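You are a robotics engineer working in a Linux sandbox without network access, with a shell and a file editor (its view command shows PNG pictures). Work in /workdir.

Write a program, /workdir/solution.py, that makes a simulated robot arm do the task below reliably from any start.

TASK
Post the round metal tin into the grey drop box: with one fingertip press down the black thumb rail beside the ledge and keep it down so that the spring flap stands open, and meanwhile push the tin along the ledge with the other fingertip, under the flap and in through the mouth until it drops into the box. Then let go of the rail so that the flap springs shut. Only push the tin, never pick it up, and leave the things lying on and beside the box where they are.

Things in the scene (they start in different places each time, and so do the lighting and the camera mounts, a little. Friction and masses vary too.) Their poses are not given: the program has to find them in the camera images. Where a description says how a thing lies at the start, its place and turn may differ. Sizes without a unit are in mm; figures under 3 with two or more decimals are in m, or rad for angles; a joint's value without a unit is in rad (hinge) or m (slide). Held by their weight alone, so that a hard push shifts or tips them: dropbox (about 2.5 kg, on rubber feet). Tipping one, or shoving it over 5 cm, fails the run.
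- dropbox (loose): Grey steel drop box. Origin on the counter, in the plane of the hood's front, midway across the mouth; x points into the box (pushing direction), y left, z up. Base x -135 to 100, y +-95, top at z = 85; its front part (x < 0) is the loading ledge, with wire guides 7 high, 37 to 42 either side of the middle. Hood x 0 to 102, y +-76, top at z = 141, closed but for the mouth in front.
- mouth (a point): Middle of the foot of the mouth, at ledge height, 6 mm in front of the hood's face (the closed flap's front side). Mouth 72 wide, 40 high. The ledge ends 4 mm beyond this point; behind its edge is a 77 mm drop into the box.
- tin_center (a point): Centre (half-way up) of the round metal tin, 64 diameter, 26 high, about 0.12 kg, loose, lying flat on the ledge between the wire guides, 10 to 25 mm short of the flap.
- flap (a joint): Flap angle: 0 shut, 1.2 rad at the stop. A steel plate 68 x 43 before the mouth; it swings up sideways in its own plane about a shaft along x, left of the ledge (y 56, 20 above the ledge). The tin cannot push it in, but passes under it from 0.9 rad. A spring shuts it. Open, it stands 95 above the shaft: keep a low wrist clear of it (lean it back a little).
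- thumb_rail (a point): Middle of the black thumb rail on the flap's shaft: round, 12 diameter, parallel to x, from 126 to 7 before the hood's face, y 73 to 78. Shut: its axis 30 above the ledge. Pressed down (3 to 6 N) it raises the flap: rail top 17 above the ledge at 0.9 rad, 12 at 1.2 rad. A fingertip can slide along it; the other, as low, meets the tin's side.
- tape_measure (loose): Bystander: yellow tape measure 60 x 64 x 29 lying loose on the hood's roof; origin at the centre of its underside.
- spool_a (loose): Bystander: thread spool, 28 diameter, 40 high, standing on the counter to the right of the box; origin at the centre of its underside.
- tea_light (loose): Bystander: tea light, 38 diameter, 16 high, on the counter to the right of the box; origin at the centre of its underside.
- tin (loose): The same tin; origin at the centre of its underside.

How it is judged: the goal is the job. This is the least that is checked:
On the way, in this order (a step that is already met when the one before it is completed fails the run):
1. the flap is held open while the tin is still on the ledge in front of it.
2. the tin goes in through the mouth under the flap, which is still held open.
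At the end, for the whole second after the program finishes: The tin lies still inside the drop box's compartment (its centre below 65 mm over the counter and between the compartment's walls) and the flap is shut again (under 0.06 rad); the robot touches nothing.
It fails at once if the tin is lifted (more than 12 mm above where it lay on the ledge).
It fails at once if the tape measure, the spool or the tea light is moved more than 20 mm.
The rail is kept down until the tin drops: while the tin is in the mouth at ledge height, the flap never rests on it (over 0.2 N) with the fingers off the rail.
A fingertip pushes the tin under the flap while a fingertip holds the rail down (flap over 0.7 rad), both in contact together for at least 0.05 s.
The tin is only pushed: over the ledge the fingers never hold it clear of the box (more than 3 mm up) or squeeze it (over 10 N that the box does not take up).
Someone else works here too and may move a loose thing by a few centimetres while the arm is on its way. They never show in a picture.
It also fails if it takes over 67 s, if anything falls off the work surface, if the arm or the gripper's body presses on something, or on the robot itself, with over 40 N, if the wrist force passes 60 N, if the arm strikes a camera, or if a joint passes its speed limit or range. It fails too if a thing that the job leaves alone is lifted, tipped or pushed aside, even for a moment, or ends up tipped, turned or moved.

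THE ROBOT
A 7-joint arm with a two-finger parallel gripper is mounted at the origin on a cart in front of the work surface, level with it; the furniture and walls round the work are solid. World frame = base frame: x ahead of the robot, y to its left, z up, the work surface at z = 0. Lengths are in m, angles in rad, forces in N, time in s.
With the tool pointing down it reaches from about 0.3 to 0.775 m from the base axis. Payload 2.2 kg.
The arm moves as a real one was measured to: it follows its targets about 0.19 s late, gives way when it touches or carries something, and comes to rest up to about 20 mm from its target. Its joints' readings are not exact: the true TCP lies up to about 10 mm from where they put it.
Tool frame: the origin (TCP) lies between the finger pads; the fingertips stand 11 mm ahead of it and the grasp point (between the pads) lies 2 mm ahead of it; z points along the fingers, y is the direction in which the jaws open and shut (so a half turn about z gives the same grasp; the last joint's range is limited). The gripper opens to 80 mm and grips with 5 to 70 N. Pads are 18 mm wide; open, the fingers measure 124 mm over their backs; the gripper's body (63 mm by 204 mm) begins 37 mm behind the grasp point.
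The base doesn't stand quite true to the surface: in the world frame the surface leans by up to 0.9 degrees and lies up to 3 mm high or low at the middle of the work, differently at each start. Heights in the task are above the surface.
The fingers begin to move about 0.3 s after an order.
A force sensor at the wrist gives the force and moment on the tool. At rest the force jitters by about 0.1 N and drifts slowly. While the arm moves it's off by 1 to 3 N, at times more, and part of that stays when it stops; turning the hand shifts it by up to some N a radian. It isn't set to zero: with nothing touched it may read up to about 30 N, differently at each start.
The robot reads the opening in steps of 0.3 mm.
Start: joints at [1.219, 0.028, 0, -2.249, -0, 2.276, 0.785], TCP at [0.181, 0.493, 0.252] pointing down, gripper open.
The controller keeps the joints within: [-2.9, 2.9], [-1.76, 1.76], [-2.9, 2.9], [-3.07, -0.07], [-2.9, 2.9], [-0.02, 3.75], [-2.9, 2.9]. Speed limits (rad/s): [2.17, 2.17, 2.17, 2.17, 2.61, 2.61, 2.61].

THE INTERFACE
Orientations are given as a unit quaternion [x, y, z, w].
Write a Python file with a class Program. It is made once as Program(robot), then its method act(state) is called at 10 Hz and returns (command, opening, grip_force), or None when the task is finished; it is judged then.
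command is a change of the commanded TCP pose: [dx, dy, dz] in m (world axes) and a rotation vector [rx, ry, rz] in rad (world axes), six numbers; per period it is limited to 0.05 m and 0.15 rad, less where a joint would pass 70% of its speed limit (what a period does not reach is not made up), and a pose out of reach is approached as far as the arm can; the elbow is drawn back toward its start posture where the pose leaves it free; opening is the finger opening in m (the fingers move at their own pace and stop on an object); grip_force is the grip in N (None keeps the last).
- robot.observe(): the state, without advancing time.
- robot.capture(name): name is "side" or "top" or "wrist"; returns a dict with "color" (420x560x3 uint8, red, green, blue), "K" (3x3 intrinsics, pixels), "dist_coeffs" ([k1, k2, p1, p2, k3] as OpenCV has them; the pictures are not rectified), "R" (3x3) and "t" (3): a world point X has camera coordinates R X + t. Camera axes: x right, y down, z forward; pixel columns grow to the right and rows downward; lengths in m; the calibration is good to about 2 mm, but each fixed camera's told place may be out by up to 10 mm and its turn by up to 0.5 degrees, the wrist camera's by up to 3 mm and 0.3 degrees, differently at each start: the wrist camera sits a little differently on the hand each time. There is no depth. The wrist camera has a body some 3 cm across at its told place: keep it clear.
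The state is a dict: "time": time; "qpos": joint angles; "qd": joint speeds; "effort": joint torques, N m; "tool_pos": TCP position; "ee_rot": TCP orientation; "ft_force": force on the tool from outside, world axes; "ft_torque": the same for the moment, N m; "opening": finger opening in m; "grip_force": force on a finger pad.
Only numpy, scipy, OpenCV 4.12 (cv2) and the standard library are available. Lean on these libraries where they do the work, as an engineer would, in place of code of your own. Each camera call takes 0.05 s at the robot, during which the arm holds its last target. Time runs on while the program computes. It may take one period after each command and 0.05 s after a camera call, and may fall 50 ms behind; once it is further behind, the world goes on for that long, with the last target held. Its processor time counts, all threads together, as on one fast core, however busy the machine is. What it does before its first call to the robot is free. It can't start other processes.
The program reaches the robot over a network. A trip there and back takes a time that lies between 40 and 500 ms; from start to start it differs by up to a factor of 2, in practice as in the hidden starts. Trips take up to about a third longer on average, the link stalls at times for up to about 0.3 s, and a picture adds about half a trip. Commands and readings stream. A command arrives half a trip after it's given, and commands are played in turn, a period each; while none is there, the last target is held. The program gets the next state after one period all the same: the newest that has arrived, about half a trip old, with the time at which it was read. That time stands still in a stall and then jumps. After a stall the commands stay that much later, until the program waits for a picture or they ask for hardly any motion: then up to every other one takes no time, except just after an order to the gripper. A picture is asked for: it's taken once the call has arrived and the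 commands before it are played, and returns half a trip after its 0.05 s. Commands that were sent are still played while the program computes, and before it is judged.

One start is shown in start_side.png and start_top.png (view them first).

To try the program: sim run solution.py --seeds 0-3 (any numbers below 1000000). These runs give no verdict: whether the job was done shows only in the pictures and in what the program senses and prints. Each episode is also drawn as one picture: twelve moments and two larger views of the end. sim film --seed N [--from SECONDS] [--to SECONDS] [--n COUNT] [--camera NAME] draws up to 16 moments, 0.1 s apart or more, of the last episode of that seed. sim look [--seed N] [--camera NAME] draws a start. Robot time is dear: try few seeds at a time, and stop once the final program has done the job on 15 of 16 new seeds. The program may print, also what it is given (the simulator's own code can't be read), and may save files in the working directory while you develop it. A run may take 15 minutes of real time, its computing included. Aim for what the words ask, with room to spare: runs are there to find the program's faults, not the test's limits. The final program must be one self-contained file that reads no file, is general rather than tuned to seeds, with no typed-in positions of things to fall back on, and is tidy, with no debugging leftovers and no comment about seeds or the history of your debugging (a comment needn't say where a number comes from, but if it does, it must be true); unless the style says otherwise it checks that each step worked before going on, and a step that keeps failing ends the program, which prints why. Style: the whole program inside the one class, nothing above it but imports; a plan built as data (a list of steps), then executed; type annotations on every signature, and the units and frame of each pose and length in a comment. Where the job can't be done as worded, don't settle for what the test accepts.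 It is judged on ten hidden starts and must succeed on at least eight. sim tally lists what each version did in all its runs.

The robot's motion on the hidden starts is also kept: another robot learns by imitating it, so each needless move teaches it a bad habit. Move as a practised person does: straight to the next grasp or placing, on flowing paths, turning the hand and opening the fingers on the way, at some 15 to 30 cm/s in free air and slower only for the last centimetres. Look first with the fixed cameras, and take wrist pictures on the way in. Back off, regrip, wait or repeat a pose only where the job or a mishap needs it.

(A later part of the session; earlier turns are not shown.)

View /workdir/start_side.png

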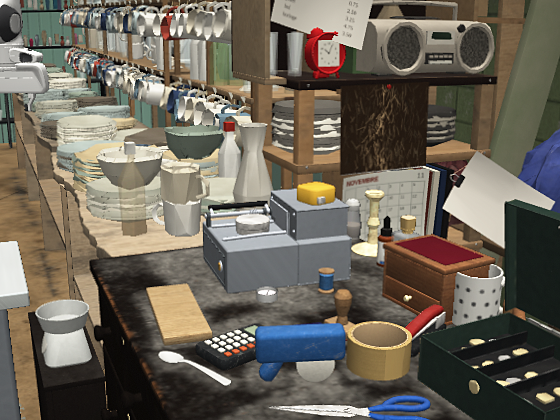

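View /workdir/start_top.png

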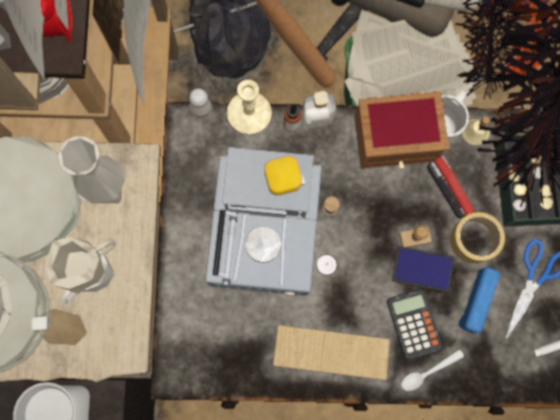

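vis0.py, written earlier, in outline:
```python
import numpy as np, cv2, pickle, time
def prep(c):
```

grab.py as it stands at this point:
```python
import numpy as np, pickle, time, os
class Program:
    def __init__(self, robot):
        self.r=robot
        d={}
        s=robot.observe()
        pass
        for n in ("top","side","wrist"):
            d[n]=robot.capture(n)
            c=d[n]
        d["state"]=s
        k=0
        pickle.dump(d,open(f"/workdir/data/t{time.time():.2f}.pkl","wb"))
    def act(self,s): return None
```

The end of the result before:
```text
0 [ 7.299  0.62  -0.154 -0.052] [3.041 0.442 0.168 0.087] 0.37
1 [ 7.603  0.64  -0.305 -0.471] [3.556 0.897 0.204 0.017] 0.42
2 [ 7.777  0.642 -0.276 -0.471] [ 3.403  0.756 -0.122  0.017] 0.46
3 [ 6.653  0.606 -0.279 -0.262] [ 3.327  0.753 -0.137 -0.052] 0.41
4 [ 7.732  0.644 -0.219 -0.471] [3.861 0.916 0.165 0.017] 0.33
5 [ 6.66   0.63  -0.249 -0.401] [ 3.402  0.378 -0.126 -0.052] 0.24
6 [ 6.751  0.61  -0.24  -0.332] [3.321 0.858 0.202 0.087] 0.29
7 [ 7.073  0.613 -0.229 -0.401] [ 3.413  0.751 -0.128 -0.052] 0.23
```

```bash
cd /workdir; { sed '/^if __name__/,$d' vis0.py; cat <<'E'
from scipy.spatial.transform import Rotation as Ro
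class Program:
    def __init__(s, robot):
        s.r=robot; s.log=[]; s.pics=[]; s.gen=s.run(); s.open=.08
    def act(s,st):
        s.st=st
        try: p,R=next(s.gen)
        except StopIteration:
            pickle.dump(dict(log=s.log,pics=s.pics,box=s.box),open(f"/workdir/data/t{time.time():.2f}.pkl","wb")); return None
        d=np.r_[p-s.p,(R*s.R.inv()).as_rotvec()]; s.p,s.R=p,R
        s.log.append((st,p,R.as_quat()))
        return d,s.open,20
    def pic(s,n="wrist"):
        c=s.r.capture(n); s.pics.append((c,s.r.observe()))
    def move(s,p,R,T,hold=0,bow=np.zeros(3)):
        p0,R0=s.p,s.R; rv=(R*R0.inv()).as_rotvec(); n=int(T*10)
        for i in range(1,n+1):
            u=(1-np.cos(np.pi*i/n))/2
            yield p0+(p-p0)*u+bow*4*u*(1-u),Ro.from_rotvec(rv*u)*R0
        for i in range(int(hold*10)): yield p,R
    def run(s):
        s.p=s.st["tool_pos"];s.R=Ro.from_quat(s.st["ee_rot"])
        s.pic("wrist");s.pic("top")
        o=coarse(prep(s.pics[1][0]),np.array([.55,0.]),.4,np.radians(np.arange(-75,76,4)))[0]
        s.box=o;B=Ro.from_euler("z",o[3]);W=lambda *a:B.apply(a)+[o[1],o[2],.085]
        R=B*Ro.from_euler("y",-20,degrees=True)*Ro.from_euler("y",np.pi)
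        s.open=.063
        yield from s.move(W(-.135,.0375,.13),R,3.5,1.2,np.array([0,0,.04]))
        s.pic()
        yield from s.move(W(-.115,.0375,.07),R,1,1.2)
        s.pic()
        for d in [(0,.003,0),(0,.006,0),(0,.003,0),(0,0,0),(0,-.003,0),(0,-.006,0)]:
            yield from s.move(W(*(np.array([-.115,.0375,.07])+d)),R,.2,.8)
            s.pic()
        yield from s.move(W(-.05,.0375,.07),R,1.5,1)
        s.pic()
E
} > exp1.py; sim run exp1.py --seeds 0; mv data/t*.pkl data/e0.pkl;  sim run exp1.py --seeds 1; mv data/t*.pkl data/e1.pkl
cat > plot.py <<'E'
import pickle,sys,numpy as np,cv2
from scipy.spatial.transform import Rotation as Ro
np.set_printoptions(precision=1,suppress=True,linewidth=200)
d=pickle.load(open(sys.argv[1],"rb"));o=d["box"];B=Ro.from_euler("z",o[3]);O=np.array([o[1],o[2],.085])
for st,p,q in d["log"][::int(sys.argv[2])]:
    print("%.2f"%st["time"],B.inv().apply(p-O)*1e3,B.inv().apply(st["tool_pos"]-O)*1e3,B.inv().apply(st["tool_pos"]-p)*1e3,np.degrees(B.inv().apply((Ro.from_quat(st["ee_rot"])*Ro.from_quat(q).inv()).as_rotvec())),B.inv().apply(st["ft_force"]-d["log"][0][0]["ft_force"]),round(st["opening"]*1e3,1))
print(st["qpos"])
E
python3 plot.py data/e0.pkl 2; python3 plot.py data/e1.pkl 4
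```

```text
seed 0: ran (23.29 s, 0.21 s of it while the program computed)
  peaks (forces smoothed over 0.04 s; joint_speed as a share of its limit): {'wrist_N': 0.68, 'joint_speed': 0.56}
seed 0 drawn, picture: /workdir/pics/film_9_0.png
1 run
seed 1: ran (23.66 s, 0.14 s of it while the program computed)
  peaks (forces smoothed over 0.04 s; joint_speed as a share of its limit): {'wrist_N': 0.6, 'joint_speed': 0.56}
seed 1 drawn, picture: /workdir/pics/film_10_1.png
1 run
0.00 [-770.3  501.5  165.1] [-771.6  502.4  164.9] [-1.3  0.9 -0.3] [ 0.   0.  -0.2] [0. 0. 0.] 80.6
1.37 [-760.1  494.1  167.1] [-771.6  502.4  164.9] [-11.5   8.4  -2.2] [ 0.3  0.3 -1.5] [-0.3  0.2  0.2] 80.6
1.55 [-740.1  479.4  170.7] [-771.6  502.5  164.9] [-31.5  23.   -5.8] [ 0.7  0.8 -4.1] [ 0.2 -0.1 -0. ] 80.6
1.77 [-710.8  458.   175.4] [-771.6  502.5  164.9] [-60.8  44.4 -10.5] [ 1.4  1.5 -7.9] [ 0.2 -0.2 -0. ] 80.6
1.96 [-673.3  430.6  180.4] [-768.5  501.5  163.7] [-95.3  70.9 -16.7] [  2.    2.5 -12. ] [-0.5  0.3 -0.2] 69.6
2.17 [-628.7  398.   184.9] [-749.9  494.2  162.5] [-121.3   96.2  -22.4] [  2.7   3.2 -15.5] [-1.3  0.3 -0.6] 62.9
2.37 [-578.4  361.3  188.1] [-719.8  477.5  166.5] [-141.4  116.1  -21.6] [  3.3   3.7 -18.5] [-1.6 -0.1 -0.9] 62.9
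2.57 [-524.1  321.7  189.3] [-681.1  452.   173.1] [-157.   130.3  -16.2] [  3.7   4.1 -21. ] [-1.1 -0.1  0.1] 62.9
2.76 [-467.6  280.4  188.1] [-636.9  421.5  178.9] [-169.3  141.1   -9.2] [  4.    4.3 -23. ] [-1.4  1.  -1.2] 62.9
2.97 [-410.6  238.8  184.4] [-582.6  382.9  183.6] [-172.1  144.1   -0.8] [  4.1   4.4 -23.8] [-2.  -0.   0.1] 62.9
3.17 [-354.9  198.1  178.2] [-526.8  341.1  186.1] [-171.9  143.     7.9] [  4.1   4.6 -24.2] [-2.8 -1.2 -1.3] 62.9
3.37 [-302.5  159.8  170.2] [-470.4  294.2  187.2] [-167.9  134.4   17. ] [  3.2   4.7 -24. ] [-2.3 -2.8 -0.9] 62.9
3.57 [-254.8  125.   161. ] [-414.8  248.5  186.1] [-159.9  123.5   25.1] [  2.9   4.8 -22.9] [-2.5 -3.3 -0.7] 62.9
3.77 [-213.6   94.9  151.6] [-363.4  204.7  183. ] [-149.8  109.8   31.4] [  3.5   4.8 -20.9] [-2.4 -3.3 -0.2] 62.9
3.96 [-180.1   70.4  143. ] [-321.   165.5  174.8] [-140.9   95.1   31.8] [  4.2   4.8 -18.5] [-3.8 -3.2 -1.3] 62.9
4.17 [-155.3   52.3  136.1] [-274.8  127.8  165.9] [-119.6   75.5   29.8] [  3.8   4.  -14.8] [-3.3 -5.1 -1.4] 62.9
4.37 [-140.1   41.2  131.6] [-234.8   98.4  156.7] [-94.7  57.1  25.1] [  3.3   3.6 -11.2] [-3.9 -4.8 -1.8] 62.9
4.57 [-135.    37.5  130. ] [-200.9   75.6  148. ] [-65.9  38.1  18. ] [ 2.8  3.  -7.4] [-2.9 -4.3 -1.8] 62.9
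4.76 [-135.    37.5  130. ] [-173.8   56.   140.6] [-38.8  18.5  10.6] [ 1.7  2.2 -4.1] [-2.8 -5.8 -1.8] 62.9
4.96 [-135.    37.5  130. ] [-154.5   43.7  133.3] [-19.5   6.2   3.3] [ 0.7  1.8 -1.8] [-3.2 -5.5 -1.6] 62.9
5.17 [-135.    37.5  130. ] [-144.7   37.9  128.2] [-9.7  0.4 -1.8] [-0.1  1.8 -0.8] [-3.1 -6.6 -1.6] 62.9
5.37 [-135.    37.5  130. ] [-142.8   38.1  127.1] [-7.8  0.6 -2.9] [ 0.   1.8 -0.7] [-3.2 -5.2 -1.2] 62.9
5.56 [-135.    37.5  130. ] [-142.2   38.8  126.6] [-7.2  1.3 -3.4] [ 0.3  1.8 -0.7] [-3.1 -5.4 -1.3] 62.9
5.76 [-135.    37.5  130. ] [-141.7   38.8  126. ] [-6.7  1.3 -4. ] [ 0.3  1.9 -0.6] [-3.1 -5.4 -1.5] 62.9
6.54 [-133.1   37.5  124.3] [-140.4   37.   124.6] [-7.3 -0.5  0.3] [-0.1  1.9  0.4] [-3.3 -5.2 -1.4] 62.9
6.73 [-128.1   37.5  109.3] [-140.4   37.2  124.7] [-12.3  -0.3  15.4] [-0.1  1.9  0.5] [-3.1 -5.2 -1.3] 62.9
6.93 [-121.9   37.5   90.7] [-140.3   37.3  124.6] [-18.4  -0.2  33.9] [-0.1  1.9  0.5] [-3.4 -5.2 -1.3] 62.9
7.13 [-116.9   37.5   75.7] [-139.9   38.   123.8] [-23.    0.5  48.1] [0.1 1.8 0.5] [-3.8 -5.3 -0.8] 62.9
7.34 [-115.    37.5   70. ] [-138.2   37.3  113.7] [-23.2  -0.2  43.7] [-0.1  1.6  0.5] [-2.8 -5.7 -1.1] 62.9
7.54 [-115.    37.5   70. ] [-134.    37.6   95.1] [-19.    0.1  25.1] [-0.2  1.6 -0. ] [-3.6 -4.6 -1.5] 62.9
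7.73 [-115.    37.5   70. ] [-128.4   38.1   77.9] [-13.4   0.6   7.9] [-0.2  1.7 -0.4] [-3.6 -4.8 -1.7] 62.9
7.94 [-115.    37.5   70. ] [-124.1   37.7   67.6] [-9.1  0.2 -2.4] [-0.4  1.8 -0.4] [-3.3 -5.2 -1.7] 62.9
8.13 [-115.    37.5   70. ] [-122.4   37.6   67. ] [-7.4  0.1 -3. ] [-0.2  1.8 -0.5] [-3.1 -5.2 -1.7] 62.9
8.34 [-115.    37.5   70. ] [-121.8   37.9   67.2] [-6.8  0.4 -2.8] [-0.   1.8 -0.5] [-3.6 -5.4 -0.8] 62.9
8.54 [-115.    37.5   70. ] [-121.8   38.    67. ] [-6.8  0.5 -3. ] [ 0.1  1.8 -0.6] [-3.3 -5.3 -1.1] 62.9
9.32 [-115.    40.5   70. ] [-121.4   37.1   66.6] [-6.4 -3.4 -3.4] [-0.1  1.8  0.2] [-3.4 -5.7 -1.3] 62.9
9.53 [-115.    40.5   70. ] [-121.4   37.2   66.6] [-6.4 -3.3 -3.4] [-0.1  1.8  0.2] [-3.1 -5.7 -1.5] 62.9
9.72 [-115.    40.5   70. ] [-121.4   37.3   66.6] [-6.4 -3.2 -3.4] [-0.1  1.8  0.2] [-3.5 -5.8 -1.5] 62.9
9.93 [-115.    40.5   70. ] [-121.4   38.9   66.7] [-6.4 -1.6 -3.3] [-0.2  1.8  0.5] [-2.9 -5.5 -1.1] 62.9
10.12 [-115.    40.5   70. ] [-121.4   40.3   66.6] [-6.4 -0.2 -3.4] [-0.2  1.8  0.6] [-3.4 -5.3 -1.4] 62.9
10.93 [-115.    43.5   70. ] [-121.2   39.7   66.3] [-6.2 -3.8 -3.7] [-0.3  1.8  0.6] [-3.4 -5.5 -1.3] 62.9
11.12 [-115.    43.5   70. ] [-121.1   39.8   66.3] [-6.1 -3.7 -3.7] [-0.3  1.8  0.6] [-3.5 -5.7 -1.2] 62.9
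11.32 [-115.    43.5   70. ] [-121.1   39.9   66.3] [-6.1 -3.6 -3.7] [-0.3  1.8  0.6] [-3.4 -5.9 -1.4] 62.9
11.53 [-115.    43.5   70. ] [-121.1   42.    66.4] [-6.1 -1.5 -3.6] [-0.3  1.8  0.6] [-3.4 -5.5 -1.5] 62.9
11.72 [-115.    43.5   70. ] [-121.2   43.2   66.5] [-6.2 -0.3 -3.5] [-0.3  1.8  0.6] [-3.3 -5.4 -1.2] 62.9
12.47 [-115.    40.5   70. ] [-121.1   42.7   66.3] [-6.1  2.2 -3.7] [-0.3  1.8  0.6] [-3.3 -5.3 -1.2] 62.9
12.68 [-115.    40.5   70. ] [-121.1   42.7   66.3] [-6.1  2.2 -3.7] [-0.3  1.8  0.6] [-3.1 -5.3 -1.5] 62.9
12.89 [-115.    40.5   70. ] [-121.1   42.6   66.3] [-6.1  2.1 -3.7] [-0.3  1.8  0.6] [-3.2 -5.3 -1.4] 62.9
13.09 [-115.    40.5   70. ] [-120.9   40.8   66.2] [-5.9  0.3 -3.8] [-0.2  1.8  0.4] [-3.2 -5.1 -1.4] 62.9
13.29 [-115.    40.5   70. ] [-120.8   39.5   66.1] [-5.8 -1.  -3.9] [-0.3  1.8  0.4] [-3.4 -5.6 -1.4] 62.9
14.07 [-115.    37.5   70. ] [-120.8   39.7   65.9] [-5.8  2.2 -4.1] [-0.3  1.9  0.6] [-3.6 -5.5 -1.4] 62.9
14.28 [-115.    37.5   70. ] [-120.8   39.8   65.9] [-5.8  2.3 -4.1] [-0.3  1.9  0.6] [-3.5 -5.5 -1.3] 62.9
14.47 [-115.    37.5   70. ] [-120.8   39.7   65.9] [-5.8  2.2 -4.1] [-0.3  1.9  0.6] [-3.5 -5.5 -1.3] 62.9
14.68 [-115.    37.5   70. ] [-120.6   37.9   65.9] [-5.6  0.4 -4.1] [-0.2  1.9  0.4] [-3.3 -5.3 -1.8] 62.9
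14.87 [-115.    37.5   70. ] [-120.5   36.6   65.8] [-5.5 -0.9 -4.2] [-0.2  1.9  0.4] [-3.5 -5.4 -1.7] 62.9
15.65 [-115.    34.5   70. ] [-120.5   36.8   65.7] [-5.5  2.3 -4.3] [-0.3  1.9  0.6] [-3.1 -5.8 -1.5] 62.9
15.86 [-115.    34.5   70. ] [-120.5   36.8   65.7] [-5.5  2.3 -4.3] [-0.3  1.9  0.6] [-3.4 -5.7 -1.5] 62.9
16.06 [-115.    34.5   70. ] [-120.5   36.7   65.7] [-5.5  2.2 -4.3] [-0.3  1.9  0.6] [-3.  -5.5 -1.6] 62.9
16.25 [-115.    34.5   70. ] [-120.3   34.9   65.7] [-5.3  0.4 -4.3] [-0.2  1.9  0.4] [-3.2 -5.6 -1.3] 62.9
16.40 [-115.    34.5   70. ] [-120.2   33.8   65.6] [-5.2 -0.7 -4.4] [-0.2  1.9  0.3] [-3.7 -5.9 -1.4] 62.9
17.28 [-115.    31.5   70. ] [-120.2   33.9   65.6] [-5.2  2.4 -4.4] [-0.3  1.9  0.5] [-3.5 -5.2 -1.4] 62.9
17.48 [-115.    31.5   70. ] [-120.2   33.9   65.6] [-5.2  2.4 -4.4] [-0.3  1.9  0.5] [-3.6 -5.2 -1.5] 62.9
17.68 [-115.    31.5   70. ] [-120.2   33.8   65.6] [-5.2  2.3 -4.4] [-0.3  1.9  0.5] [-3.9 -5.4 -1.5] 62.9
17.87 [-115.    31.5   70. ] [-120.1   32.1   65.6] [-5.1  0.6 -4.4] [-0.2  1.9  0.3] [-3.4 -5.3 -1.5] 62.9
18.07 [-115.    31.5   70. ] [-119.9   30.8   65.5] [-4.9 -0.7 -4.5] [-0.2  1.9  0.2] [-3.  -5.1 -1.1] 62.9
18.85 [-112.2   31.8   70. ] [-120.    31.1   65.5] [-7.8 -0.7 -4.5] [-0.2  1.9  0.3] [-3.  -5.5 -1.3] 62.9
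19.05 [-104.2   32.5   70. ] [-120.    31.1   65.5] [-15.7  -1.4  -4.5] [-0.2  1.9  0.3] [-2.8 -5.4 -1.3] 62.9
19.26 [-92.5  33.6  70. ] [-120.    31.1   65.5] [-27.4  -2.5  -4.5] [-0.2  1.9  0.3] [-3.2 -5.4 -1.4] 62.9
19.46 [-79.1  34.8  70. ] [-118.8   31.4   66.5] [-39.7  -3.4  -3.5] [-0.2  1.7  0.4] [-3.5 -5.3 -1.5] 62.9
19.65 [-66.2  36.   70. ] [-113.5   32.1   69.5] [-47.3  -3.9  -0.5] [-0.1  1.2  0.4] [-3.8 -5.1 -1. ] 62.9
19.85 [-56.2  36.9  70. ] [-103.    33.2   70.7] [-46.8  -3.7   0.7] [-0.   0.6  0.4] [-3.7 -5.8 -1.8] 62.9
20.05 [-50.7  37.4  70. ] [-89.6  34.5  70.1] [-38.9  -2.9   0.1] [-0.   0.   0.4] [-3.5 -5.6 -2. ] 62.9
20.26 [-50.   37.5  70. ] [-76.1  35.6  69.3] [-26.1  -1.9  -0.7] [-0.1 -0.   0.4] [-3.  -5.3 -1.7] 62.9
20.46 [-50.   37.5  70. ] [-65.1  36.6  69.1] [-15.1  -0.9  -0.9] [-0.1 -0.   0.4] [-3.1 -5.3 -1.8] 62.9
20.66 [-50.   37.5  70. ] [-57.7  37.2  68.5] [-7.7 -0.3 -1.5] [-0.2 -0.1  0.4] [-2.8 -5.3 -2. ] 62.9
20.86 [-50.   37.5  70. ] [-55.   37.4  67.8] [-5.  -0.1 -2.2] [-0.2 -0.1  0.4] [-3.1 -5.5 -1.2] 62.9
21.06 [-50.   37.5  70. ] [-54.7  37.4  67.7] [-4.7 -0.1 -2.3] [-0.2 -0.1  0.4] [-3.4 -5.6 -1.4] 62.9
[-0.3  0.5 -0.1 -2.1 -0.   2.9 -2.2]
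0.00 [-471.8  621.6  165.1] [-472.4  622.7  164.9] [-0.7  1.2 -0.3] [ 0.   0.  -0.2] [0. 0. 0.] 80.6
1.57 [-455.7  593.8  170.7] [-472.5  622.8  164.9] [-16.7  29.   -5.8] [ 0.9  0.7 -5.2] [ 0.1  0.1 -0.1] 80.6
1.97 [-420.3  532.3  180.4] [-471.6  622.1  164.4] [-51.3  89.7 -15.9] [  2.8   2.1 -15.7] [-0.5  1.1  0.5] 72.9
2.38 [-370.   445.1  188.1] [-444.2  591.8  165.7] [-74.2 146.6 -22.4] [  4.5   3.2 -24.5] [0.3 1.6 0.3] 62.9
2.77 [-311.3  343.3  188.1] [-398.8  520.6  178. ] [-87.5 177.4 -10.2] [  5.4   3.9 -30.3] [-0.1  1.6  1.1] 62.9
3.17 [-251.6  239.7  178.2] [-341.5  423.   185.5] [-89.9 183.3   7.3] [  5.3   4.2 -32.5] [1.1 2.1 0.5] 62.9
3.58 [-198.5  147.7  161. ] [-283.2  310.5  185.8] [-84.6 162.9  24.7] [  3.9   4.6 -30.8] [ 0.8  3.4 -0. ] 62.9
3.97 [-158.9   78.9  143. ] [-232.   208.6  175.3] [-73.1 129.7  32.3] [  4.    4.2 -25.2] [ 0.   4.3 -1.1] 62.9
4.36 [-137.7   42.2  131.6] [-195.2  126.2  157.1] [-57.5  84.   25.5] [  3.7   3.  -16. ] [0.5 4.6 1.1] 62.9
4.77 [-135.    37.5  130. ] [-162.4   63.8  138.9] [-27.4  26.3   8.9] [ 2.1  2.  -5.7] [-0.5  5.   0.6] 62.9
5.16 [-135.    37.5  130. ] [-145.    40.2  129.5] [-10.    2.7  -0.5] [ 1.   1.6 -0.9] [-0.9  4.7  0.7] 62.9
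5.58 [-135.    37.5  130. ] [-141.8   41.9  128.4] [-6.8  4.4 -1.6] [ 0.7  1.7 -0.3] [-1.2  5.1  0.7] 62.9
6.61 [-133.1   37.5  124.3] [-142.    40.5  128.5] [-8.9  3.   4.2] [ 0.5  1.7 -0.4] [-1.1  5.4  0.5] 62.9
7.01 [-121.9   37.5   90.7] [-142.    40.5  128.5] [-20.1   3.   37.8] [ 0.5  1.7 -0.4] [-1.   5.1  0.7] 62.9
7.39 [-115.    37.5   70. ] [-139.5   41.9  118. ] [-24.5   4.4  48. ] [ 1.4  1.3 -0.3] [-1.4  4.7  0.8] 62.9
7.81 [-115.    37.5   70. ] [-126.6   45.7   81.9] [-11.6   8.2  11.9] [0.7 1.3 0. ] [-1.   6.   0.8] 62.9
8.20 [-115.    37.5   70. ] [-121.8   40.    66.7] [-6.8  2.5 -3.3] [ 0.8  1.8 -0.6] [-0.8  5.7  0.7] 62.9
8.61 [-115.    37.5   70. ] [-120.7   40.9   67.1] [-5.7  3.4 -2.9] [ 0.9  1.6 -0.4] [-1.2  5.5  0.7] 62.9
9.63 [-115.    40.5   70. ] [-120.5   39.5   67. ] [-5.5 -1.  -3. ] [0.7 1.6 0.4] [-0.9  5.7  0.5] 62.9
10.03 [-115.    40.5   70. ] [-120.    41.1   67.2] [-5.   0.6 -2.8] [0.5 1.6 0.7] [-1.   5.3  0.5] 62.9
11.05 [-115.    43.5   70. ] [-119.2   41.7   67.4] [-4.2 -1.8 -2.6] [0.5 1.6 0.8] [-0.7  5.5  0.5] 62.9
11.45 [-115.    43.5   70. ] [-119.2   41.8   67.4] [-4.2 -1.7 -2.6] [0.5 1.6 0.8] [-0.6  5.2  0.5] 62.9
11.85 [-115.    43.5   70. ] [-118.3   45.2   67.7] [-3.3  1.7 -2.3] [0.5 1.6 0.8] [-1.1  5.   0.4] 62.9
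12.88 [-115.    40.5   70. ] [-118.1   44.6   67.8] [-3.1  4.1 -2.2] [0.5 1.6 0.8] [-1.   5.4  0.6] 62.9
13.28 [-115.    40.5   70. ] [-118.3   43.1   67.8] [-3.3  2.6 -2.2] [0.6 1.6 0.6] [-1.1  5.4  0.6] 62.9
14.29 [-115.    37.5   70. ] [-118.4   41.5   67.9] [-3.4  4.  -2.1] [0.5 1.6 0.8] [-0.7  6.1  0.7] 62.9
14.68 [-115.    37.5   70. ] [-118.4   41.6   67.9] [-3.4  4.1 -2.1] [0.5 1.6 0.8] [-1.   5.7  0.5] 62.9
15.08 [-115.    37.5   70. ] [-118.8   38.8   67.9] [-3.8  1.3 -2.1] [0.6 1.6 0.5] [-1.1  5.   0.6] 62.9
16.11 [-115.    34.5   70. ] [-118.7   38.7   68. ] [-3.7  4.2 -2. ] [0.5 1.6 0.7] [-1.4  4.8  0.4] 62.9
16.51 [-115.    34.5   70. ] [-119.    37.2   68. ] [-4.   2.7 -2. ] [0.6 1.6 0.5] [-1.3  5.   0.2] 62.9
17.53 [-115.    31.5   70. ] [-119.1   36.    68.1] [-4.1  4.5 -1.9] [0.6 1.6 0.5] [-1.2  5.4  0.6] 62.9
17.93 [-115.    31.5   70. ] [-119.1   36.    68.1] [-4.1  4.5 -1.9] [0.6 1.6 0.5] [-1.4  5.9  0.6] 62.9
18.33 [-115.    31.5   70. ] [-119.6   33.1   68.1] [-4.6  1.6 -1.9] [0.6 1.6 0.2] [-0.9  4.9  0.5] 62.9
19.36 [-104.2   32.5   70. ] [-119.5   33.3   68.1] [-15.3   0.8  -1.9] [0.6 1.6 0.3] [-1.1  5.   0.6] 62.9
19.76 [-79.1  34.8  70. ] [-119.3   33.5   68.3] [-40.2  -1.3  -1.7] [0.5 1.6 0.5] [-1.2  4.9  0.4] 62.9
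20.16 [-56.2  36.9  70. ] [-105.3   33.9   70.8] [-49.1  -3.    0.8] [0.1 1.  0.7] [-1.4  5.9  0.8] 62.9
20.56 [-50.   37.5  70. ] [-78.   36.5  70.3] [-28.   -1.    0.3] [-0.   0.   0.6] [-1.2  5.   0.4] 62.9
20.96 [-50.   37.5  70. ] [-58.2  38.1  68.9] [-8.2  0.6 -1.1] [ 0.  -0.1  0.6] [-1.   5.6  0.3] 62.9
21.36 [-50.   37.5  70. ] [-54.7  38.2  68.1] [-4.7  0.7 -1.9] [ 0.  -0.1  0.6] [-0.9  5.4  0.2] 62.9
[-0.3  0.3  0.1 -2.4  0.2  3.  -2.7]
```

```bash
cd /workdir; python3 - <<'E'
import pickle,cv2,numpy as np
ims=[]
for f in("e0","e1"):
    d=pickle.load(open(f"data/{f}.pkl","rb"))
    ims.append(np.vstack([cv2.resize(d["pics"][i][0]["color"][::-1,::-1,::-1],None,fx=1.6,fy=1.6,interpolation=cv2.INTER_CUBIC) for i in (2,3,-1)]))
cv2.imwrite("v.png",np.hstack(ims))
E
```

View /workdir/v.png

View /workdir/pics/film_10_1.png

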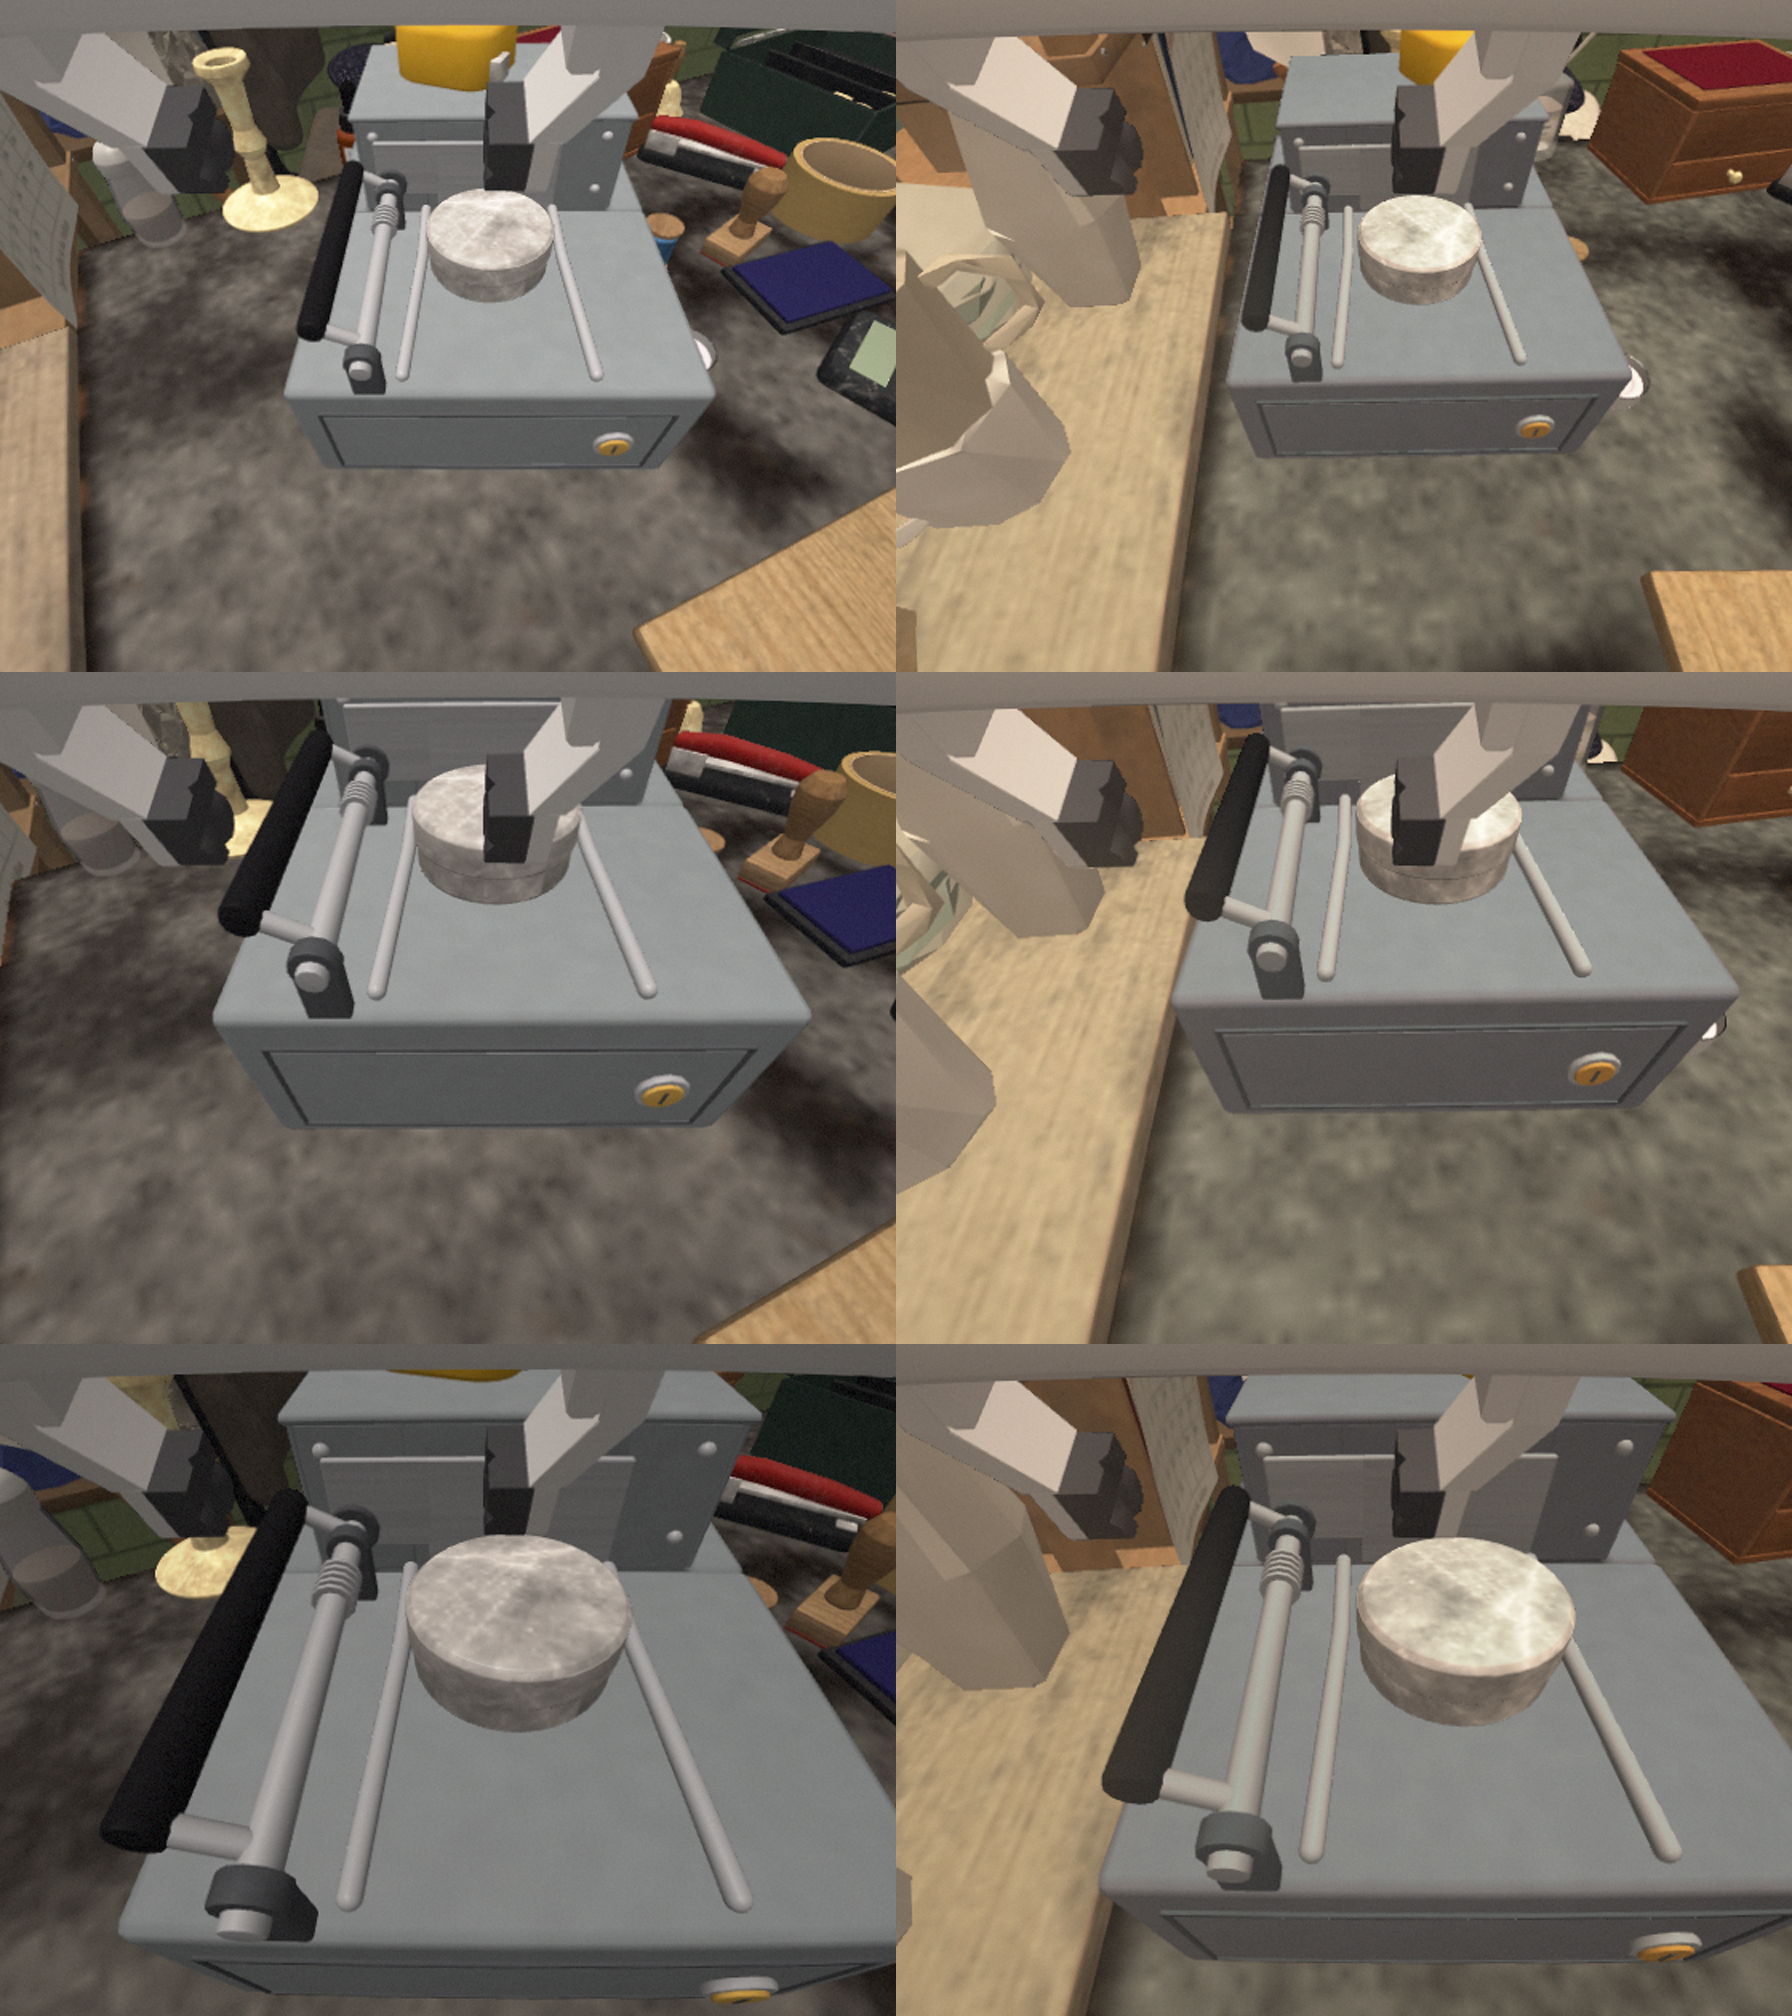

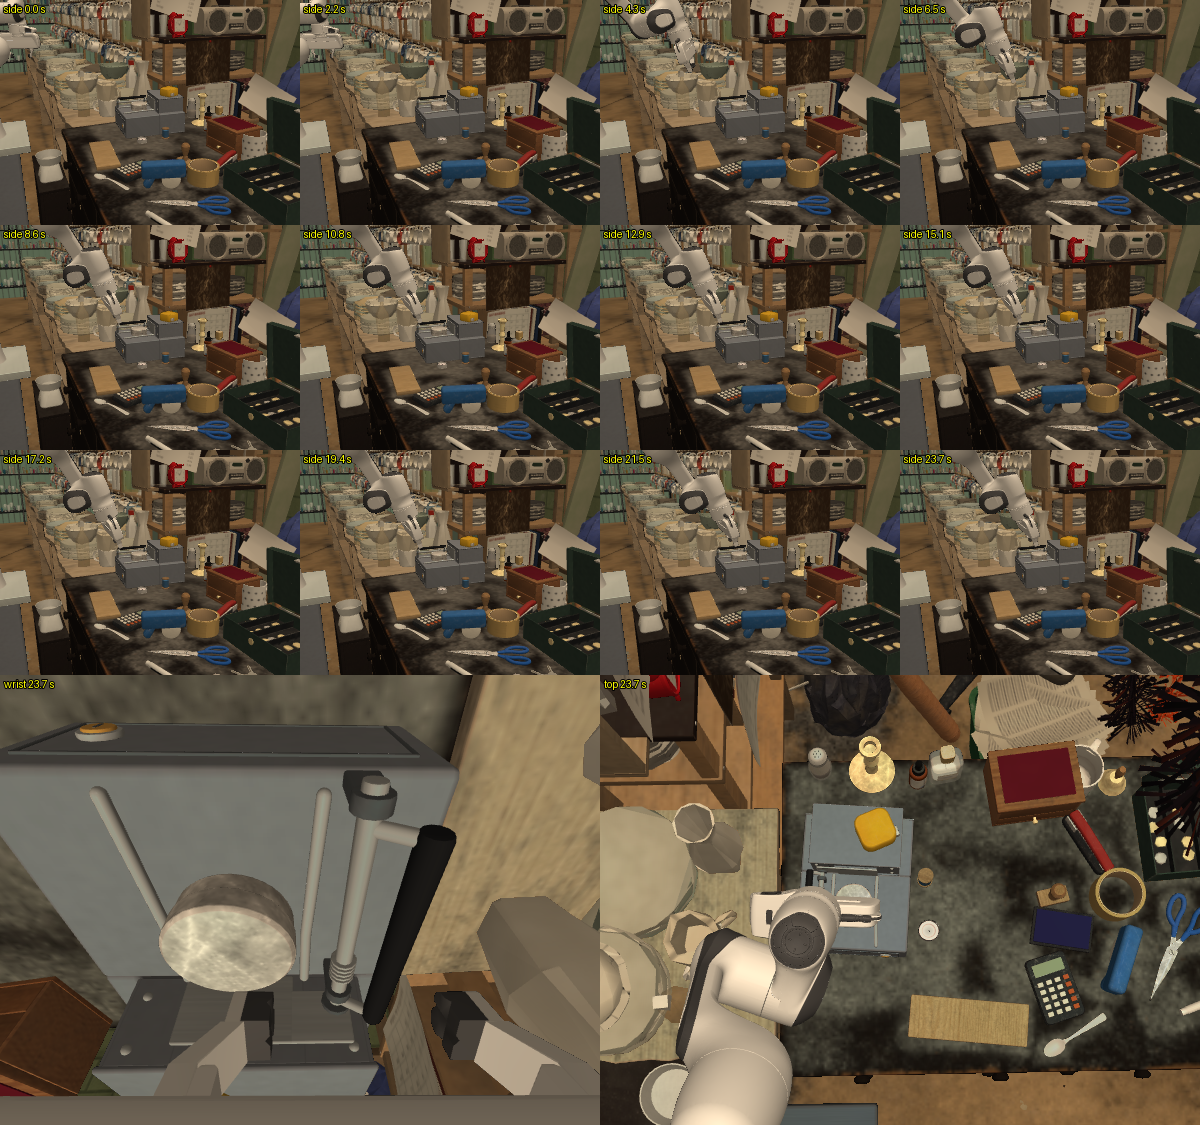

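```bash
cd /workdir; python3 - <<'E'
import pickle,cv2,numpy as np
from scipy.spatial.transform import Rotation as Ro
from vis0 import prep
rows=[]
for f in("e0","e1"):
    d=pickle.load(open(f"data/{f}.pkl","rb"))
    c,s=d["pics"][-1];v=prep(c);R=Ro.from_quat(s["ee_rot"])
    print(R.inv().apply(v["eye"]-s["tool_pos"]),s["opening"])
    row=[]
    for sg,x0 in((-1,200),(1,390)):
        Z=8;y0=270
        im=cv2.resize((255*(v["img"][y0:y0+110,x0:x0+110,::-1]/255)**.6).astype(np.uint8),None,fx=Z,fy=Z,interpolation=cv2.INTER_CUBIC)
        for x in(.009,-.009):
          for y in(0,.005,.010,.015):
            for z in(.011,.002,-.007):
                X=s["tool_pos"]+R.apply([x,sg*(s["opening"]/2+y),z]);u=v["P"]@np.r_[X,1];u=(u[:2]/u[2]-[x0,y0]+.5)*Z
                cv2.circle(im,(int(u[0]),int(u[1])),3,(0,0,255) if x>0 else (0,255,0),-1)
        row.append(im)
    rows.append(np.hstack(row))
cv2.imwrite("v.png",np.vstack(rows))
E
```

View /workdir/v.png

```text
[ 0.07787689 -0.02250541 -0.08030704] 0.062937
[ 0.0779052  -0.02256013 -0.08028707] 0.062937
```

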